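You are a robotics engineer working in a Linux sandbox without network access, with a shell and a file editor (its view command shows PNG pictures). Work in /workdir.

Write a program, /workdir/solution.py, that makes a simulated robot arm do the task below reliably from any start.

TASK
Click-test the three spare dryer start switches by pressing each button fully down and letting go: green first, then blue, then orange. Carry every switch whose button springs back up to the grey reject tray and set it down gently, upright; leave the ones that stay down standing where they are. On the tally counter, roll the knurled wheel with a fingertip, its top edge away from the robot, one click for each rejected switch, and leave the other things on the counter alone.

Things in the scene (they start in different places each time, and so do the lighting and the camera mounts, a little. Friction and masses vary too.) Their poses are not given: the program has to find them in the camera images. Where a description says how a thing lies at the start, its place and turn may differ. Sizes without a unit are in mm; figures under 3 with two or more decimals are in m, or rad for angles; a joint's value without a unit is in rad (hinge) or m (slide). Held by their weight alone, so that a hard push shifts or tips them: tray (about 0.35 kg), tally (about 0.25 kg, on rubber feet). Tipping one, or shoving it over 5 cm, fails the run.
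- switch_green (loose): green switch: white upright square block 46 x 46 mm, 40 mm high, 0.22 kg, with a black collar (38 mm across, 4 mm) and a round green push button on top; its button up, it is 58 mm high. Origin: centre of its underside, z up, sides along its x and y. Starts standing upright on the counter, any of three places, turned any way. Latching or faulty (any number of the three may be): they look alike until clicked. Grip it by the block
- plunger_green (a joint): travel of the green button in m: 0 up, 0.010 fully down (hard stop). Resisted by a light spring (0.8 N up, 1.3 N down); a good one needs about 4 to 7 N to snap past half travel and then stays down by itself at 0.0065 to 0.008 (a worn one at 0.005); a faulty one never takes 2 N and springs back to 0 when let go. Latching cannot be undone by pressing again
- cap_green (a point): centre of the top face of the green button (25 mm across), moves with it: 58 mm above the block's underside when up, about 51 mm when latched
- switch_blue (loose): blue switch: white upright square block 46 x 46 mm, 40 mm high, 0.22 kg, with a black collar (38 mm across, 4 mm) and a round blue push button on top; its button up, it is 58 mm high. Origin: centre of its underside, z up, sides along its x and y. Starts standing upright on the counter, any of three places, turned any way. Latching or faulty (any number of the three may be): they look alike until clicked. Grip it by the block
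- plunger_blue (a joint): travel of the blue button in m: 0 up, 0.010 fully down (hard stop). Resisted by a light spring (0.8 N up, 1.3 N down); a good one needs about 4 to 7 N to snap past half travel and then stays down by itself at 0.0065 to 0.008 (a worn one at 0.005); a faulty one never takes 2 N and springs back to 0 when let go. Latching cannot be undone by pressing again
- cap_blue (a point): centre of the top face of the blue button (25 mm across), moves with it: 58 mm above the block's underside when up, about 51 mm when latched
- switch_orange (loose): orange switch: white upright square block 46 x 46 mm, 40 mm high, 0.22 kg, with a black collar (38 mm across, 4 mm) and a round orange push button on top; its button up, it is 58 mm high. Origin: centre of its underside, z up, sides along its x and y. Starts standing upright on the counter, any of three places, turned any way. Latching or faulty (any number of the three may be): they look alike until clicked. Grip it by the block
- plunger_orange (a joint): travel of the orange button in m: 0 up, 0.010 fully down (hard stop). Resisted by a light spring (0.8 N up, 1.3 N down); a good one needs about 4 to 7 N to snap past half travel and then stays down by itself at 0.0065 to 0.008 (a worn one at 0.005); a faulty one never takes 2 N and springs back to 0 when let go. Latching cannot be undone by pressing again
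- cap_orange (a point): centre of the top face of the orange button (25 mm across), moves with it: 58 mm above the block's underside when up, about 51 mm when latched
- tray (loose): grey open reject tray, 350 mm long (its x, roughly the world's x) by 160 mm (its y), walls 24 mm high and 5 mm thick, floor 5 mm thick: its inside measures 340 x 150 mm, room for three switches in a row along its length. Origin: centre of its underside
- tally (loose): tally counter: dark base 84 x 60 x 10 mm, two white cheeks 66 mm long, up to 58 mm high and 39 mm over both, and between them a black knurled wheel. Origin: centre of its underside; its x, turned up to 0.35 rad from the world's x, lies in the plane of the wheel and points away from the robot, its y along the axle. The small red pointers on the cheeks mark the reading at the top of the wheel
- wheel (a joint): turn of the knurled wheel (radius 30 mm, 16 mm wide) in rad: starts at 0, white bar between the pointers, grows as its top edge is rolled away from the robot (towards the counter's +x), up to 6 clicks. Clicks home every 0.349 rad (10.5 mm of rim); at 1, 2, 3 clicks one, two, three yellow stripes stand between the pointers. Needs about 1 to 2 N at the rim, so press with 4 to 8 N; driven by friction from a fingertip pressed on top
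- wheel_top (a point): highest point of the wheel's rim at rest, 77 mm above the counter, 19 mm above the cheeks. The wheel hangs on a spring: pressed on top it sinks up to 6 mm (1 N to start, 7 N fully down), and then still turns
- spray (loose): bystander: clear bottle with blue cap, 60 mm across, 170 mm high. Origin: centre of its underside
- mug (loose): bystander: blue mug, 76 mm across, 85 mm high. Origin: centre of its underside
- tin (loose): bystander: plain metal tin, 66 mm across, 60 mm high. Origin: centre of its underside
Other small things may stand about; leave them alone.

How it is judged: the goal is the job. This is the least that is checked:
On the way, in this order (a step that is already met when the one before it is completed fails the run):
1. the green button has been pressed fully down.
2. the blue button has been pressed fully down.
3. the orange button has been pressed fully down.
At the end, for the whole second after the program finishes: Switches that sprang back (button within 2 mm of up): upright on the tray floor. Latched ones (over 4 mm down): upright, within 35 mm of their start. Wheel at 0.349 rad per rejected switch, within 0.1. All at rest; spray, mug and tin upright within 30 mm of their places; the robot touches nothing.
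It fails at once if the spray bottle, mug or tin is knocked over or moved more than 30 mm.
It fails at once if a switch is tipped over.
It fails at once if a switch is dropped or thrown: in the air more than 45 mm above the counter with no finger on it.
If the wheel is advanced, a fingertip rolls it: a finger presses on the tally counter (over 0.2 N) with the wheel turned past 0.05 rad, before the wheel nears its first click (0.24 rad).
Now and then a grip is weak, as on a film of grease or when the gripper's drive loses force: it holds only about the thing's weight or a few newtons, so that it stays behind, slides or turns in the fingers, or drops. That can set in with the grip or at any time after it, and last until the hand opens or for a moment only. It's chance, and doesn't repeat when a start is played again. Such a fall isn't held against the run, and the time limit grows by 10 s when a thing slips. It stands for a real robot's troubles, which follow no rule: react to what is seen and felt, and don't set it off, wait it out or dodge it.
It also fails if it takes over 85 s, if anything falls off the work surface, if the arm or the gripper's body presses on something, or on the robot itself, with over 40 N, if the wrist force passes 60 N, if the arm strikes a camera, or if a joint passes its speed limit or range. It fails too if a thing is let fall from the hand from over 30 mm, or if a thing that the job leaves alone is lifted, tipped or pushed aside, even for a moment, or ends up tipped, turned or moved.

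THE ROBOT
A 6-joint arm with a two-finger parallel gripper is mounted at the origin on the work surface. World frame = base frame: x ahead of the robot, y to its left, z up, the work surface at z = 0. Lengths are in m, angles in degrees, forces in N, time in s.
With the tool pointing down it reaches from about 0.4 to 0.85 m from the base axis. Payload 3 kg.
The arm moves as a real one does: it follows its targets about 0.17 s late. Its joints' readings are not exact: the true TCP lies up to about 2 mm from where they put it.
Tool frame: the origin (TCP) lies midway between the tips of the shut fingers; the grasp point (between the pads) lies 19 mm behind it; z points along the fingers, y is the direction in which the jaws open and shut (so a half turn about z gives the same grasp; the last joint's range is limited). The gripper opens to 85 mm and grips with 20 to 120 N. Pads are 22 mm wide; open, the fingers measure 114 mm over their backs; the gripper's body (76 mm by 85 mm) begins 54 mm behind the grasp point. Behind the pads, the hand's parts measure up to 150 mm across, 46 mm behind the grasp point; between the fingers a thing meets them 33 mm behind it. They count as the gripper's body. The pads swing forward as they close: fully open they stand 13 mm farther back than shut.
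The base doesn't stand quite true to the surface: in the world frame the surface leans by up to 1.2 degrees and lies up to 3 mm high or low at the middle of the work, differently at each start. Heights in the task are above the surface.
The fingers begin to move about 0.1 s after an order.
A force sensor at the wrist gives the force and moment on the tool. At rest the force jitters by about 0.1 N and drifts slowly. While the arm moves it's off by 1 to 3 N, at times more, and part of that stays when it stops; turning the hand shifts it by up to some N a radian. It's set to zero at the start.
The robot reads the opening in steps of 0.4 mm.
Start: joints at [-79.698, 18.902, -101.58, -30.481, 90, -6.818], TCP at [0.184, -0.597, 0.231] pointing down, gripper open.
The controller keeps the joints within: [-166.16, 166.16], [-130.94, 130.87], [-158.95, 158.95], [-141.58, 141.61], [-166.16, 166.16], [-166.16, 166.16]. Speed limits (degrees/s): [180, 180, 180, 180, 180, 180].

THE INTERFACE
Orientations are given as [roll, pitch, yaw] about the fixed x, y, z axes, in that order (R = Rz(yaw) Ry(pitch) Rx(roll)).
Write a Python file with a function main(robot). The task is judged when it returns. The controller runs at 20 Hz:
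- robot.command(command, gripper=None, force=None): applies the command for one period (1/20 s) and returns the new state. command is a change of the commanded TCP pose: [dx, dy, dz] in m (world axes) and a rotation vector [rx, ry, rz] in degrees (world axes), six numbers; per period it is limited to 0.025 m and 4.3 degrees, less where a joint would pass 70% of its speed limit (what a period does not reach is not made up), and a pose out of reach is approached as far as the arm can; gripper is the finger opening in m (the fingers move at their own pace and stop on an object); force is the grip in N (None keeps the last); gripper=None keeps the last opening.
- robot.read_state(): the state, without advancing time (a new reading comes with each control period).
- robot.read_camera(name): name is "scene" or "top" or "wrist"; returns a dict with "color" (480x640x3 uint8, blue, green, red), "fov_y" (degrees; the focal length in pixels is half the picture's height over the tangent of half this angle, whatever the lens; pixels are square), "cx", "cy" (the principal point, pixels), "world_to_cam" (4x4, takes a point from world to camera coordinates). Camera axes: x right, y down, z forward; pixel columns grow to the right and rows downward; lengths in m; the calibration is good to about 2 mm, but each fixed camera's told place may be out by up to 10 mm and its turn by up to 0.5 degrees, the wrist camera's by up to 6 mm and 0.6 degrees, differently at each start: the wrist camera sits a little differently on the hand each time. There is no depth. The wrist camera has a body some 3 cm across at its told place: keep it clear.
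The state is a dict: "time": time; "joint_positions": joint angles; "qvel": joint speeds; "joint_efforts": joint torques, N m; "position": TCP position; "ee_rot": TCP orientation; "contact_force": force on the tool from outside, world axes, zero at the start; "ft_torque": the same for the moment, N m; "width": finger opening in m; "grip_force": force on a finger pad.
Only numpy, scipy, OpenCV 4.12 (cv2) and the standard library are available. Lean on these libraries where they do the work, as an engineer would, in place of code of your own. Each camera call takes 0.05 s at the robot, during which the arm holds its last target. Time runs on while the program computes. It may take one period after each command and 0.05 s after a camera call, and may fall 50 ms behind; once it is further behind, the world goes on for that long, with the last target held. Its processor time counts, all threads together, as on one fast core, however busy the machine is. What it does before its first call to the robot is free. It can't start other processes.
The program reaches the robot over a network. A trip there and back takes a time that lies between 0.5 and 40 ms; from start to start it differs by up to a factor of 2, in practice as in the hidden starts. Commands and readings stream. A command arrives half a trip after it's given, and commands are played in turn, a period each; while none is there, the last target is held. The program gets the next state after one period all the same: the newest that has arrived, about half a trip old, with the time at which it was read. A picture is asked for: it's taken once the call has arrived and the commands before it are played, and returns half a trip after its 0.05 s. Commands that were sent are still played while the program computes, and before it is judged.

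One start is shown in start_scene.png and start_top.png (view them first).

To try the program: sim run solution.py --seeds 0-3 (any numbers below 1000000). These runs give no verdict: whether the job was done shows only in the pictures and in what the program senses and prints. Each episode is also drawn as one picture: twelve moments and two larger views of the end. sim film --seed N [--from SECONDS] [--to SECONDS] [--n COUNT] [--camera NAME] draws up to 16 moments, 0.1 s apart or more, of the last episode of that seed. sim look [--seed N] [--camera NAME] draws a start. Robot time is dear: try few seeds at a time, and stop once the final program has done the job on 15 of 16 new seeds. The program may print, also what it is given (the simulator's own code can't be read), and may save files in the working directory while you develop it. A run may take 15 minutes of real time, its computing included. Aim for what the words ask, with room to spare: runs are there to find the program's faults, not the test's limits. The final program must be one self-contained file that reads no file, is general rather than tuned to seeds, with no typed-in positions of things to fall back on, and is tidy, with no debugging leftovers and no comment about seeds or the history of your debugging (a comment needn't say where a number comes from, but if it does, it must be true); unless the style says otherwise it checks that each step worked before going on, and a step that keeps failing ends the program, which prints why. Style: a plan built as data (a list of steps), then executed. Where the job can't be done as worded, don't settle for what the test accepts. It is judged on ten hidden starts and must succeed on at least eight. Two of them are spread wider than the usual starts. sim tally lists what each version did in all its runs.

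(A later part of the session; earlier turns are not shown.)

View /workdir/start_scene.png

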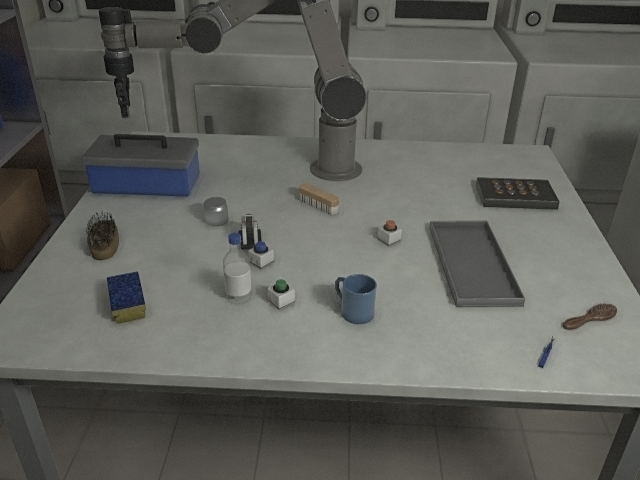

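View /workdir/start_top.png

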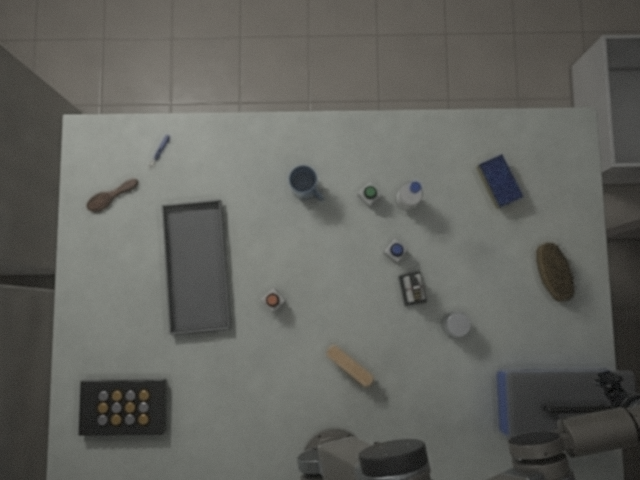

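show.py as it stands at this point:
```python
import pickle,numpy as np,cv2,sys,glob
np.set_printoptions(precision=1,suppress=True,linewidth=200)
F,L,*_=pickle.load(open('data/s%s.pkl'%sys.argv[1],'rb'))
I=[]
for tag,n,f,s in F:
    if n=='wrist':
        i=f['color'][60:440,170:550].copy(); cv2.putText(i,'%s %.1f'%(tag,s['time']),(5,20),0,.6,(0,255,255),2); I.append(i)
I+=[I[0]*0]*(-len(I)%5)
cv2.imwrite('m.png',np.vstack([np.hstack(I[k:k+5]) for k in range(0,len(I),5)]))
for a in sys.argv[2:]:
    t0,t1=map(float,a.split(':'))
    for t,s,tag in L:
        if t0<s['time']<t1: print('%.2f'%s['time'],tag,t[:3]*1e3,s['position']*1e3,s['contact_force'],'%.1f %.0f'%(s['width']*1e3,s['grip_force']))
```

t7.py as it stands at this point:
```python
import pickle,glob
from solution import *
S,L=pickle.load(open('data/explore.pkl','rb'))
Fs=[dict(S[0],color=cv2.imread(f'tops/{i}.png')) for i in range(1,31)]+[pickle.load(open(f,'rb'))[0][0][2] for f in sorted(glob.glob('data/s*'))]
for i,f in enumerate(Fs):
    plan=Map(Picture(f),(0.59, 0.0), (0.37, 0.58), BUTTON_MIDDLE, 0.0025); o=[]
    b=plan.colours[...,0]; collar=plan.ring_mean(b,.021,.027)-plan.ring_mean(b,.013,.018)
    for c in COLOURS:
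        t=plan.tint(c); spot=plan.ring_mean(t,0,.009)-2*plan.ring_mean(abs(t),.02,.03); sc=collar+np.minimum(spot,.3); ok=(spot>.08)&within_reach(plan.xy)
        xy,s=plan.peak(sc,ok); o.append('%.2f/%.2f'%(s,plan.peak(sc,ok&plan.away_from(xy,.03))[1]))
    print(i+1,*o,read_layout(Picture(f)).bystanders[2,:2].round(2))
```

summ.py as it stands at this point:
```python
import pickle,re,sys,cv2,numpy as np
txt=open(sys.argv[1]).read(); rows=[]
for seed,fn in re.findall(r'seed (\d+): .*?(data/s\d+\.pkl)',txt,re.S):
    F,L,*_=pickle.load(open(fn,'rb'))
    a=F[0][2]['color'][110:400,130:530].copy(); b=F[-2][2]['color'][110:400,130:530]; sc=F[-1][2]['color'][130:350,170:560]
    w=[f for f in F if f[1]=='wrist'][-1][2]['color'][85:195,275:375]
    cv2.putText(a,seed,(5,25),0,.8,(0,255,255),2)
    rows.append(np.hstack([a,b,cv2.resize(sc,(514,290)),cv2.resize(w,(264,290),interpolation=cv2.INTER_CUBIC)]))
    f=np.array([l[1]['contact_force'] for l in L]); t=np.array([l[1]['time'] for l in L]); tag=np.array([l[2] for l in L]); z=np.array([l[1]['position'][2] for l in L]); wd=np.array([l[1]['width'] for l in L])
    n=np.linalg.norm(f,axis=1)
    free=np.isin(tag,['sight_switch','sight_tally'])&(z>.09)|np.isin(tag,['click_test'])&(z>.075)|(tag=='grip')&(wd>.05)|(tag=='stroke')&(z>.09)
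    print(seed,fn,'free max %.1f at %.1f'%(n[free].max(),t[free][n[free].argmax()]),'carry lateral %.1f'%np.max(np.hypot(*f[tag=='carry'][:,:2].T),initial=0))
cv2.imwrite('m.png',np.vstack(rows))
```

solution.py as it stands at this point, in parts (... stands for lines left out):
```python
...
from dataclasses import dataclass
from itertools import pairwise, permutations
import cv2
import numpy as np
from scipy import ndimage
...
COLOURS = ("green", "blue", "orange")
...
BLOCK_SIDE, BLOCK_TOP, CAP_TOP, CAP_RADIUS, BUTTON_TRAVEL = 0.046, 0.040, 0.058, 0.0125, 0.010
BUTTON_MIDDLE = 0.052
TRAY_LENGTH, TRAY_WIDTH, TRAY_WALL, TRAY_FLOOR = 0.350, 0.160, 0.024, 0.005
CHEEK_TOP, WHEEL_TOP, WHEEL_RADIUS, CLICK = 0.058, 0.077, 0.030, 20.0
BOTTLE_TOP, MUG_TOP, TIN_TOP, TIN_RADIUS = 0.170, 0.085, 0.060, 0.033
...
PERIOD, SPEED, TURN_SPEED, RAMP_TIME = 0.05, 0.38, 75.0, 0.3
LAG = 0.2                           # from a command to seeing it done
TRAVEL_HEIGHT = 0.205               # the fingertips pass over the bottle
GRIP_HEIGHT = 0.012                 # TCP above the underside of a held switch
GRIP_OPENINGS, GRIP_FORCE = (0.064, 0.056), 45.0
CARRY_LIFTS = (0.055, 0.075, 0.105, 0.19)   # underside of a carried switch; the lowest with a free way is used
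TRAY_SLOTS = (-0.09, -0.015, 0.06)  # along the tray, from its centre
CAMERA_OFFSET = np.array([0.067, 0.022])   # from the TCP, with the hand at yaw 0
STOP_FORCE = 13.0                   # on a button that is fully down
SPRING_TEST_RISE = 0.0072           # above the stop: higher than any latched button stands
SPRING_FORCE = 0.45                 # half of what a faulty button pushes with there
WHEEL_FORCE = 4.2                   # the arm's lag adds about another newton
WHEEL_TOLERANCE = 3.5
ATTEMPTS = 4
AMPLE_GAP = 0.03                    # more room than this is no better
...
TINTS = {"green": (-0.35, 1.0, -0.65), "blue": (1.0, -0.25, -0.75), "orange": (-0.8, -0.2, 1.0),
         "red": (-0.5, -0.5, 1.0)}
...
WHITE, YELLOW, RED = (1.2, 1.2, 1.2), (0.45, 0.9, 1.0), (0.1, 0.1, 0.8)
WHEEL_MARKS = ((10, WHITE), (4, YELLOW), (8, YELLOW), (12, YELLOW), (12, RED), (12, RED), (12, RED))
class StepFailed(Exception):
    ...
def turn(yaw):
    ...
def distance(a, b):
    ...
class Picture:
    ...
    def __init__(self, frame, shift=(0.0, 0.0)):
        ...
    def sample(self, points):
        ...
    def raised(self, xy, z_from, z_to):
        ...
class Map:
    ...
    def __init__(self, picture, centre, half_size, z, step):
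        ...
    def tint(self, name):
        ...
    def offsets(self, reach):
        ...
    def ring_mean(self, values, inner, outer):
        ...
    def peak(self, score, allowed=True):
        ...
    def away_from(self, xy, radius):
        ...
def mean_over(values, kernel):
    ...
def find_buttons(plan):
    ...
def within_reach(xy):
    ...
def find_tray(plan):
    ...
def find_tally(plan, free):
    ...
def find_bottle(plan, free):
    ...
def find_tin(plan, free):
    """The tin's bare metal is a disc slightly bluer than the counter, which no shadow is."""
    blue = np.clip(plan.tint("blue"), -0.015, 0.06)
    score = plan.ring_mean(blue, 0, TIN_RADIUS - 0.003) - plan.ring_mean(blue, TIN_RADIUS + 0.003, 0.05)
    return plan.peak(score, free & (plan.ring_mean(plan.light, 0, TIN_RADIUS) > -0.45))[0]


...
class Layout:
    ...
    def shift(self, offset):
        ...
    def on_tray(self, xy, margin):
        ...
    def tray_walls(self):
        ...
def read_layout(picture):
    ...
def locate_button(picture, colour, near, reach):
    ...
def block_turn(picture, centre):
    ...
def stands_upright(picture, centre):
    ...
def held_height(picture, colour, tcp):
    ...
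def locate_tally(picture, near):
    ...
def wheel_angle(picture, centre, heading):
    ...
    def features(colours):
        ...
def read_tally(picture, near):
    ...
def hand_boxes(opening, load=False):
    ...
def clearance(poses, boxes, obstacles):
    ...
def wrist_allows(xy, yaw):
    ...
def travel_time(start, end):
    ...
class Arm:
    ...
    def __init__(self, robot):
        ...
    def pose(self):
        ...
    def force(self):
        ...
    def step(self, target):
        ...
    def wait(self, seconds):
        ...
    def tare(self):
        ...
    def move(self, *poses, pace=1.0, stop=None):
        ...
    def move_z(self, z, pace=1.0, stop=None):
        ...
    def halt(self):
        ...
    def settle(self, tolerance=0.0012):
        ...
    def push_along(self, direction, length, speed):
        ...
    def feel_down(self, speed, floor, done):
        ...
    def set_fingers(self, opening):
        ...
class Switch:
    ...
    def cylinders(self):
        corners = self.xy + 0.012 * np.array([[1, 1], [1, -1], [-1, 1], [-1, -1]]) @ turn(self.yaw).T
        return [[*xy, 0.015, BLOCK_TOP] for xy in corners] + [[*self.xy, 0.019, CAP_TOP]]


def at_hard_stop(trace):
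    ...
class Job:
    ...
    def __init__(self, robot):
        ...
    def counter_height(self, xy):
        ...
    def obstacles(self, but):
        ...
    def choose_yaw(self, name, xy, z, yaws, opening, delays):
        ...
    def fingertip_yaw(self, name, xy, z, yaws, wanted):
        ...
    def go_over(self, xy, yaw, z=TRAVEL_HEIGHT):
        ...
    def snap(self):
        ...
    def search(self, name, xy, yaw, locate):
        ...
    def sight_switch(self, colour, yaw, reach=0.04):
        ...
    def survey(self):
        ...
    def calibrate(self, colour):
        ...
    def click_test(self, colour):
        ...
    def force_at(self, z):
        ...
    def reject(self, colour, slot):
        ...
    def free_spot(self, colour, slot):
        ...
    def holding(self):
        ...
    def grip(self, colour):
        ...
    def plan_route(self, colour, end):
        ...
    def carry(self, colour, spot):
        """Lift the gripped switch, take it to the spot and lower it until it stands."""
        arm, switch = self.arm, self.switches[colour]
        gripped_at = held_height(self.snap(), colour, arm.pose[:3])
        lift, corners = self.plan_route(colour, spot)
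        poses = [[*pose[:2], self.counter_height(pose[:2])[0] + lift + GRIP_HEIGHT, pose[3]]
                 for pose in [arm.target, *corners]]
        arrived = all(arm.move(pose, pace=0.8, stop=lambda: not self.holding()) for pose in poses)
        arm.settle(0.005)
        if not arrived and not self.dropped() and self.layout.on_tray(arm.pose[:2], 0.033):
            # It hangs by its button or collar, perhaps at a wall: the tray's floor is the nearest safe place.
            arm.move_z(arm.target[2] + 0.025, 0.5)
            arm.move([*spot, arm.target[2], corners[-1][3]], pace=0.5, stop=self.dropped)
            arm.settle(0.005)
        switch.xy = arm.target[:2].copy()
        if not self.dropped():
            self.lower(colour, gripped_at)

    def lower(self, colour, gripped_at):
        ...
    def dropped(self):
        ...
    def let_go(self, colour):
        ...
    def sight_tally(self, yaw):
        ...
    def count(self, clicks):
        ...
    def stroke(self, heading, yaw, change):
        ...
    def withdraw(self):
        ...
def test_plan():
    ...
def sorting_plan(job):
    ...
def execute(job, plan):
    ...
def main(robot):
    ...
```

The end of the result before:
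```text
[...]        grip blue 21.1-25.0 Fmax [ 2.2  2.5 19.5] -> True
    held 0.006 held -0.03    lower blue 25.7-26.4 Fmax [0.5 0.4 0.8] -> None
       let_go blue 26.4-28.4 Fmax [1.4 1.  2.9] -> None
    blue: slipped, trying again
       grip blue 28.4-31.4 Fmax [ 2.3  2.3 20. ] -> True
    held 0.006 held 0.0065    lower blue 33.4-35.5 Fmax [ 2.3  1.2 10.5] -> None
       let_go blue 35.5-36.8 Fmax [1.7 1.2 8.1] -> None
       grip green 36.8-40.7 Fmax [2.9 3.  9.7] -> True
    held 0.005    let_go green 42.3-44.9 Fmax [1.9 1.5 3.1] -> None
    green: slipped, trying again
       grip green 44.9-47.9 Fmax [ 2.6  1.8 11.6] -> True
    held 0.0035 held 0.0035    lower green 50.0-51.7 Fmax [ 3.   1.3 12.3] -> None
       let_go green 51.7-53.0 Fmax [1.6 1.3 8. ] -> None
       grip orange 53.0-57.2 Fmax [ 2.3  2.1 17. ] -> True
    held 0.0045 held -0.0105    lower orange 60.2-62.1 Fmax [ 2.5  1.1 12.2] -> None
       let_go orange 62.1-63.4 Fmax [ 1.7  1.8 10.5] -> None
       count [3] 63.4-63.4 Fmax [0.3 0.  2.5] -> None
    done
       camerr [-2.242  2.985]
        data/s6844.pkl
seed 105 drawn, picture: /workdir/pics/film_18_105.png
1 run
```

```bash
cd /workdir; python3 show.py 6844 25:26.7 41.3:42.4; sim film --seed 105 --from 41.2 --to 42.7 --n 8 --camera wrist
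```

View /workdir/m.png

```text
25.10 carry [472.   54.8  17.4] [472.   54.6  16. ] [ 0.1 -0.2 -0.8] 45.2 46
25.15 carry [472.   54.8  21.8] [472.   54.5  16. ] [-0.1 -0.2 -0.9] 45.2 46
25.20 carry [472.   54.8  28.4] [472.2  54.5  16.2] [-1.3 -0.8 -1.5] 48.7 0
25.25 carry [472.   54.8  37.2] [472.3  54.5  18.3] [-0.7 -0.6 -1.5] 49.1 0
25.30 carry [472.   54.8  48.2] [472.8  54.5  22.4] [-1.8 -1.6 -0.7] 49.1 0
25.35 carry [472.   54.8  57. ] [473.7  54.5  28.8] [-1.1 -1.5 -1.4] 49.1 0
25.40 carry [472.   54.8  63.6] [474.4  54.5  36.7] [-1.3  0.3 -0.8] 49.1 0
25.45 carry [472.   54.8  68. ] [474.9  54.4  44.9] [-0.8  1.   0.4] 49.1 0
25.50 carry [472.   54.8  70.2] [475.   54.4  52.4] [-0.7  0.6  0.3] 49.1 0
25.55 carry [471.6  57.2  70.2] [474.8  54.4  58.6] [-1.1 -0.   0.4] 44.1 0
25.60 carry [470.9  62.   70.2] [474.5  54.7  63.1] [-0.7 -0.7  0.5] 37.1 0
25.65 carry [474.5  54.7  63.1] [474.1  56.   66. ] [0.  0.8 1. ] 29.7 0
25.70 carry [474.5  54.7  63.1] [473.7  57.   66.8] [-0.   0.8  1. ] 21.9 0
25.81 lower [474.5  54.7  61.4] [473.5  56.9  66.3] [-0.1 -0.5  0.1] 5.6 0
25.86 lower [473.5  56.9  66.3] [472.8  57.   64.8] [ 0.1 -0.4 -0.3] 0.4 0
25.91 lower [473.5  56.9  66.3] [472.5  57.   64.1] [-0.3 -0.2  0.1] 0.0 0
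25.96 lower [473.5  56.9  66.3] [472.5  57.   64.1] [-0.3 -0.3  0.1] 0.0 0
26.01 lower [473.5  56.9  66.3] [472.5  57.   64.1] [-0.2 -0.2 -0. ] 0.0 0
26.06 lower [473.5  56.9  66.3] [472.5  57.   64.1] [-0.3 -0.2  0.1] 0.0 0
26.11 lower [473.5  56.9  66.3] [472.7  57.   64.4] [-0.9  0.1 -0.7] 0.0 0
26.16 lower [473.5  56.9  66.3] [473.5  57.   65.3] [-0.3 -0.1 -0. ] 0.0 0
26.21 lower [473.5  56.9  66.3] [473.9  56.9  66. ] [-0.4 -0.3  0.4] 0.0 0
26.26 lower [473.5  56.9  66.3] [473.8  56.9  66.1] [-0.5 -0.4 -0.3] 0.0 0
26.31 lower [473.5  56.9  65.7] [473.7  56.9  66.3] [-0.3 -0.2 -0.1] 0.0 0
26.36 lower [473.7  56.9  66.3] [473.7  56.9  66.4] [-0.1 -0.4 -0.1] 0.0 0
26.41 let_go [473.7  56.9  69.1] [473.7  56.9  66.4] [-0.2 -0.2 -0.6] 0.0 0
26.46 let_go [473.7  56.9  74.9] [473.7  57.   66.9] [ 0.  -0.1 -0.4] 0.0 0
26.51 let_go [473.7  56.9  83.6] [473.3  57.   68.2] [-0.9 -0.2 -1.6] 0.0 0
26.56 let_go [473.7  56.9  95.2] [473.6  57.   71.6] [ 0.4 -0.8 -0.4] 0.0 0
26.61 let_go [473.7  56.9 109.6] [473.8  56.9  77.3] [-0.6 -0.4 -0.9] 0.0 0
26.66 let_go [473.7  56.9 127. ] [474.   56.9  85.3] [-0.9  0.8 -0.9] 0.0 0
41.33 carry [670.6 -26.5  68.7] [678.9 -40.8  65.9] [ 0.8 -0.2 -1.1] 45.2 46
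41.38 carry [666.4 -17.4  68.8] [677.7 -40.3  68.2] [ 0.5 -1.5 -1.5] 45.2 46
41.43 carry [661.1  -6.   68.8] [674.7 -36.9  68.6] [ 0.6 -1.9 -2. ] 45.2 46
41.48 carry [654.8   7.7  68.9] [670.2 -30.3  67.7] [-0.5 -0.8 -3.2] 45.2 46
41.53 carry [648.5  21.4  68.9] [665.4 -21.4  67.1] [-1.2 -0.9 -3. ] 45.2 46
41.58 carry [642.2  35.1  69. ] [660.9 -10.9  67.4] [ 0.7 -0.2 -1.7] 45.2 46
41.63 carry [635.9  48.8  69. ] [655.8   1.   67.7] [ 0.4  0.5 -3.2] 45.2 46
41.68 carry [629.6  62.5  69.1] [650.3  13.7  67.8] [ 0.7  0.5 -2.6] 45.2 46
41.73 carry [623.4  76.2  69.1] [644.4  26.8  67.9] [ 1.9  1.2 -3.6] 45.2 46
41.78 carry [617.1  89.9  69.2] [638.6  40.3  68.2] [0.3 0.7 1.8] 50.1 0
41.83 carry [625.   71.6  68.8] [632.7  53.8  68.5] [-1.2 -0.1  0.8] 51.9 0
41.88 carry [633.   53.2  68.4] [628.3  63.8  68.6] [-1.   4.6 -0.2] 51.9 0
41.93 carry [638.6  40.3  68.2] [627.4  65.4  68.7] [ 0.7 -0.2  0.1] 47.3 0
41.98 carry [638.6  40.3  68.2] [627.8  63.   68.8] [-2.2  2.4 -3. ] 39.9 0
42.03 carry [638.6  40.3  68.2] [631.1  57.   70.8] [-0.5  0.4 -0.2] 32.5 0
42.08 carry [638.6  40.3  68.2] [634.6  51.3  72.2] [-0.4  0.6  0.1] 25.1 0
42.13 carry [638.6  40.3  68.2] [636.5  47.3  72.3] [ 0.3 -0.7 -0.7] 17.3 0
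42.18 carry [638.6  40.3  68.2] [637.3  44.7  71.5] [-0.2 -0.5 -0.3] 9.9 0
42.23 carry [638.6  40.3  68.2] [637.8  43.1  70.9] [-0.6 -0.4 -0.4] 2.5 0
42.28 carry [638.6  40.3  68.2] [638.2  42.1  70.4] [-0.  -0.5 -0. ] 0.0 0
42.33 carry [638.6  40.3  68.2] [638.4  41.4  70. ] [-0.3 -0.5  0.1] 0.0 0
42.38 let_go [638.6  40.3  71. ] [638.5  41.   69.7] [-0.3 -0.4  0.1] 0.0 0
picture: /workdir/pics/part_0_105.png
```

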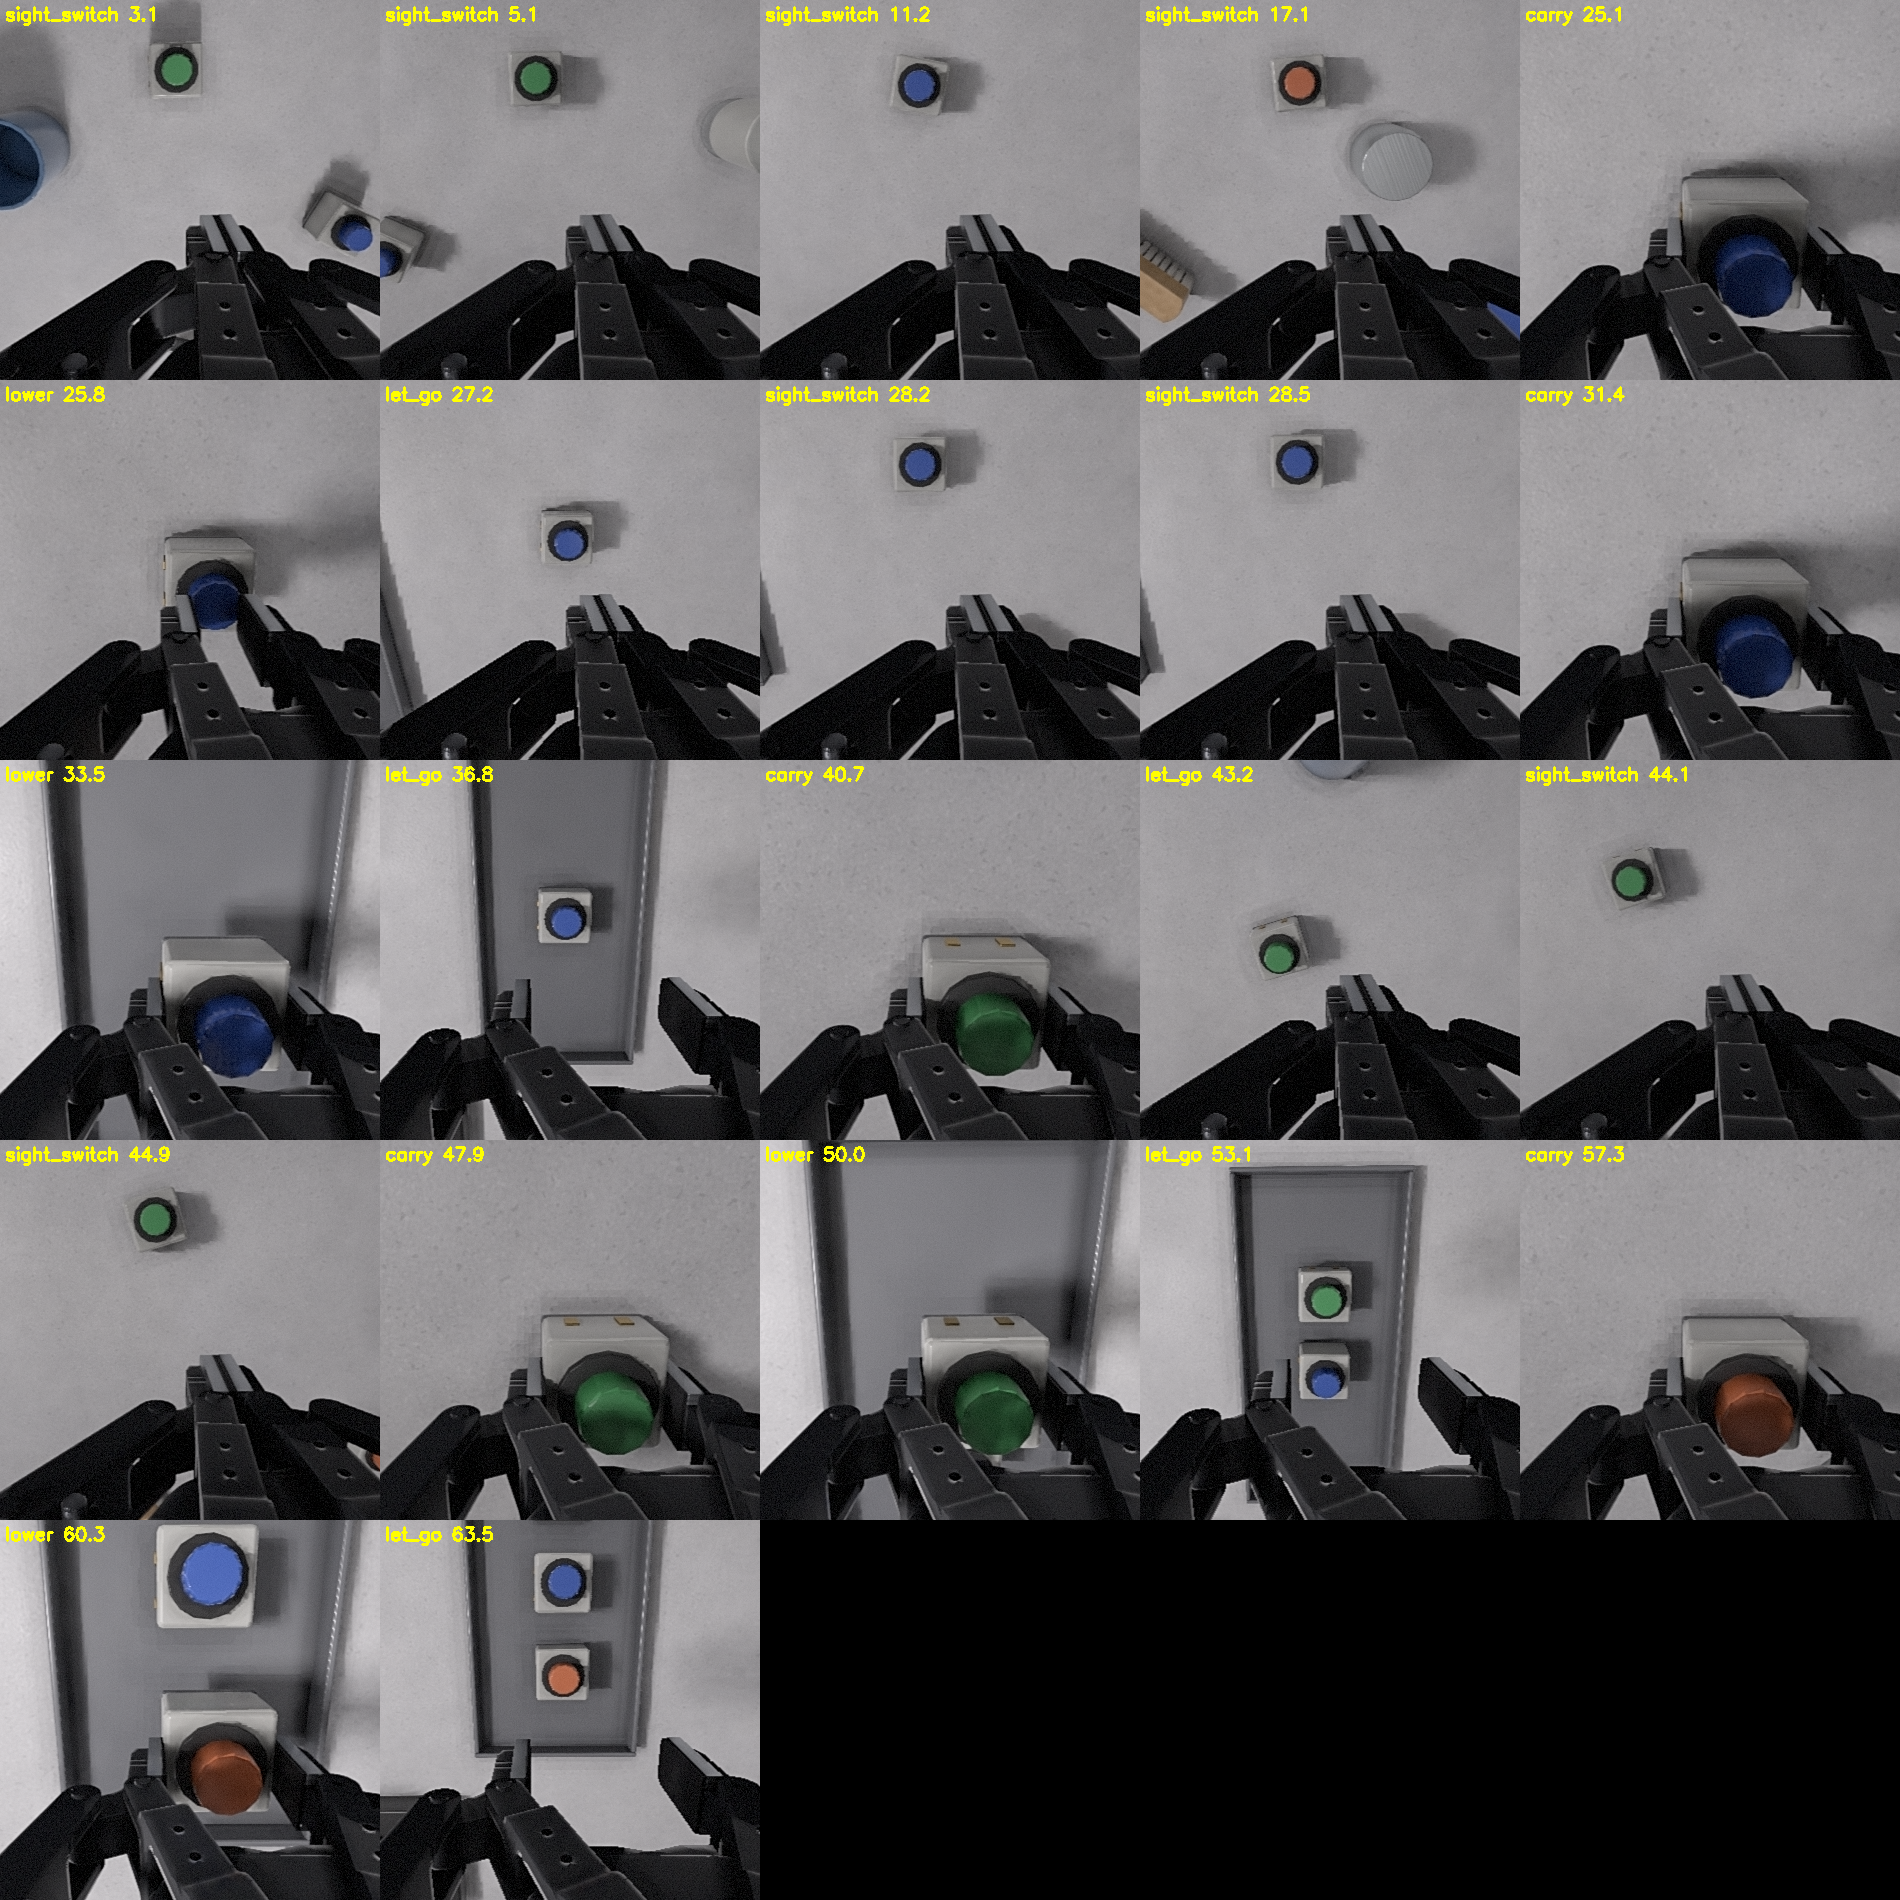

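```bash
cd /workdir; python3 - <<'E'
exec(open('ed.py').read())
rep('''        arm.settle(0.005)
        if not arrived and not self.dropped()''','''        if not arrived:
            arm.set_fingers(0.0)
        arm.settle(0.005)
        if not arrived and not self.dropped()''')
rep("[[*self.xy, 0.019, CAP_TOP]]","[[*self.xy, 0.015, CAP_TOP]]")
rep("    return plan.peak(score, free & (plan.ring_mean(plan.light, 0, TIN_RADIUS) > -0.45))[0]","    clear_of_sides = np.abs(plan.xy[..., 1]) < plan.xy[..., 1].max() - 0.1\n    return plan.peak(score, free & clear_of_sides)[0]")
save()
E
python3 t7.py | awk '{printf "%s %s %s %s; ", $1,$5,$6,$7}'; cat > inj2.py <<'E'

_sp=sorting_plan
def sorting_plan(job):
    for s in job.switches.values(): s.faulty=True
    return _sp(job)[:-1]
E
cat solution.py inj2.py wrap.py > exp.py; sim run exp.py --seeds 15,20,29 > o3.txt; grep -v "picture\|printed\|click_test\|let_go" o3.txt; python3 summ.py o3.txt
```

View /workdir/m.png

```text
1 [ 0.34 -0.23]; 2 [ 0.33 -0.3; 3 [ 0.39 -0.27]; 4 [ 0.34 -0.22]; 5 [ 0.32 -0.19]; 6 [ 0.33 -0.23]; 7 [ 0.31 -0.27]; 8 [ 0.31 -0.19]; 9 [ 0.28 -0.21]; 10 [ 0.36 -0.28]; 11 [ 0.29 -0.3; 12 [ 0.3 -0.18]; 13 [ 0.36 -0.26]; 14 [ 0.32 -0.24]; 15 [0.91 0.21] ; 16 [ 0.34 -0.32]; 17 [ 0.25 -0.3; 18 [ 0.32 -0.32]; 19 [ 0.35 -0.24]; 20 [ 0.3 -0.27]; 21 [ 0.28 -0.22]; 22 [ 0.33 -0.25]; 23 [ 0.35 -0.19]; 24 [ 0.35 -0.24]; 25 [ 0.34 -0.32]; 26 [ 0.33 -0.23]; 27 [ 0.33 -0.25]; 28 [ 0.31 -0.24]; 29 [ 0.3 -0.25]; 30 [ 0.33 -0.3; 31 [ 0.3 -0.29]; 32 [ 0.3 -0.27]; 33 [ 0.33 -0.21]; 34 [ 0.37 -0.28]; 35 [ 0.33 -0.2; 36 [ 0.3 -0.25]; seed 15: ran (50.53 s, 0.18 s of it while the program computed)
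  peaks (forces smoothed over 0.04 s; joint_speed as a share of its limit): {'wrist_N': 27.13, 'joint_speed': 0.64}
       calibrate green 0.0-4.8 Fmax [2.8 1.8 2. ] -> None
    F -0.38 green: stayed down (most force before the stop 7.3 N)
    F -0.15 blue: stayed down (most force before the stop 6.3 N)
    F -0.04 orange: stayed down (most force before the stop 6.7 N)
       grip blue 20.6-24.9 Fmax [ 2.5  2.9 21. ] -> True
    held 0.005 held 0.003    lower blue 27.7-29.5 Fmax [ 3.6  1.  15.3] -> None
       grip green 30.8-34.2 Fmax [ 2.7  1.9 17.5] -> True
    held 0.004 held 0.004    lower green 36.2-38.0 Fmax [ 3.6  0.6 16.3] -> None
       grip orange 39.2-43.0 Fmax [ 2.8  2.4 12.6] -> True
    held 0.003 held 0.002    lower orange 45.5-47.3 Fmax [2.4 0.9 9.9] -> None
    done
       camerr [ 0.374 -7.241]
        data/s9826.pkl
seed 20: ran (47.86 s, 0.23 s of it while the program computed)
  peaks (forces smoothed over 0.04 s; joint_speed as a share of its limit): {'wrist_N': 26.95, 'joint_speed': 0.55}
       calibrate green 0.0-4.9 Fmax [2.4 2.7 2.2] -> None
    F 0.53 green: sprang back (most force before the stop 1.0 N)
    F 0.84 blue: sprang back (most force before the stop 1.5 N)
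    F 0.58 orange: sprang back (most force before the stop 1.2 N)
         tight orange yaw 16 gap 10.3 0.064
       grip orange 19.8-23.4 Fmax [ 3.4  1.6 20.1] -> True
    held 0.002 held 0.003    lower orange 25.2-27.2 Fmax [ 3.3  1.  10.7] -> None
       grip green 28.6-32.0 Fmax [ 4.5  3.2 24. ] -> True
    held 0.0035 held 0.003    lower green 34.0-35.8 Fmax [ 2.4  1.7 12.4] -> None
       grip blue 37.1-40.7 Fmax [ 4.8  2.3 20.2] -> True
    held 0.0065 held 0.006    lower blue 42.7-44.5 Fmax [ 3.9  1.6 12.9] -> None
    done
       camerr [ 0.432 -1.344]
        data/s1085.pkl
seed 29: ran (51.73 s, 0.17 s of it while the program computed)
  peaks (forces smoothed over 0.04 s; joint_speed as a share of its limit): {'wrist_N': 25.01, 'joint_speed': 0.67}
       calibrate green 0.0-4.9 Fmax [2.5 3.3 1.9] -> None
    F 0.07 green: stayed down (most force before the stop 7.6 N)
    F 0.66 blue: sprang back (most force before the stop 1.1 N)
    F 0.75 orange: sprang back (most force before the stop 1.7 N)
       grip green 20.8-24.2 Fmax [ 2.3  2.  17. ] -> True
    held 0.0055 held 0.002    lower green 26.2-28.0 Fmax [ 3.4  0.7 15.7] -> None
       grip orange 29.3-34.0 Fmax [ 2.1  2.6 15.4] -> True
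    held 0.0115 held 0.0145    lower orange 36.2-38.1 Fmax [2.  1.1 9.6] -> None
       grip blue 39.5-44.4 Fmax [2.7 2.2 7.8] -> True
    held 0.0135 held 0.015    lower blue 47.1-48.5 Fmax [ 2.1  0.5 10.4] -> None
    done
       camerr [ 2.857 -1.722]
        data/s5174.pkl
3 run
15 data/s9826.pkl free max 3.6 at 16.0 carry lateral 2.1
20 data/s1085.pkl free max 3.7 at 37.7 carry lateral 2.8
29 data/s5174.pkl free max 4.3 at 10.6 carry lateral 3.9
```

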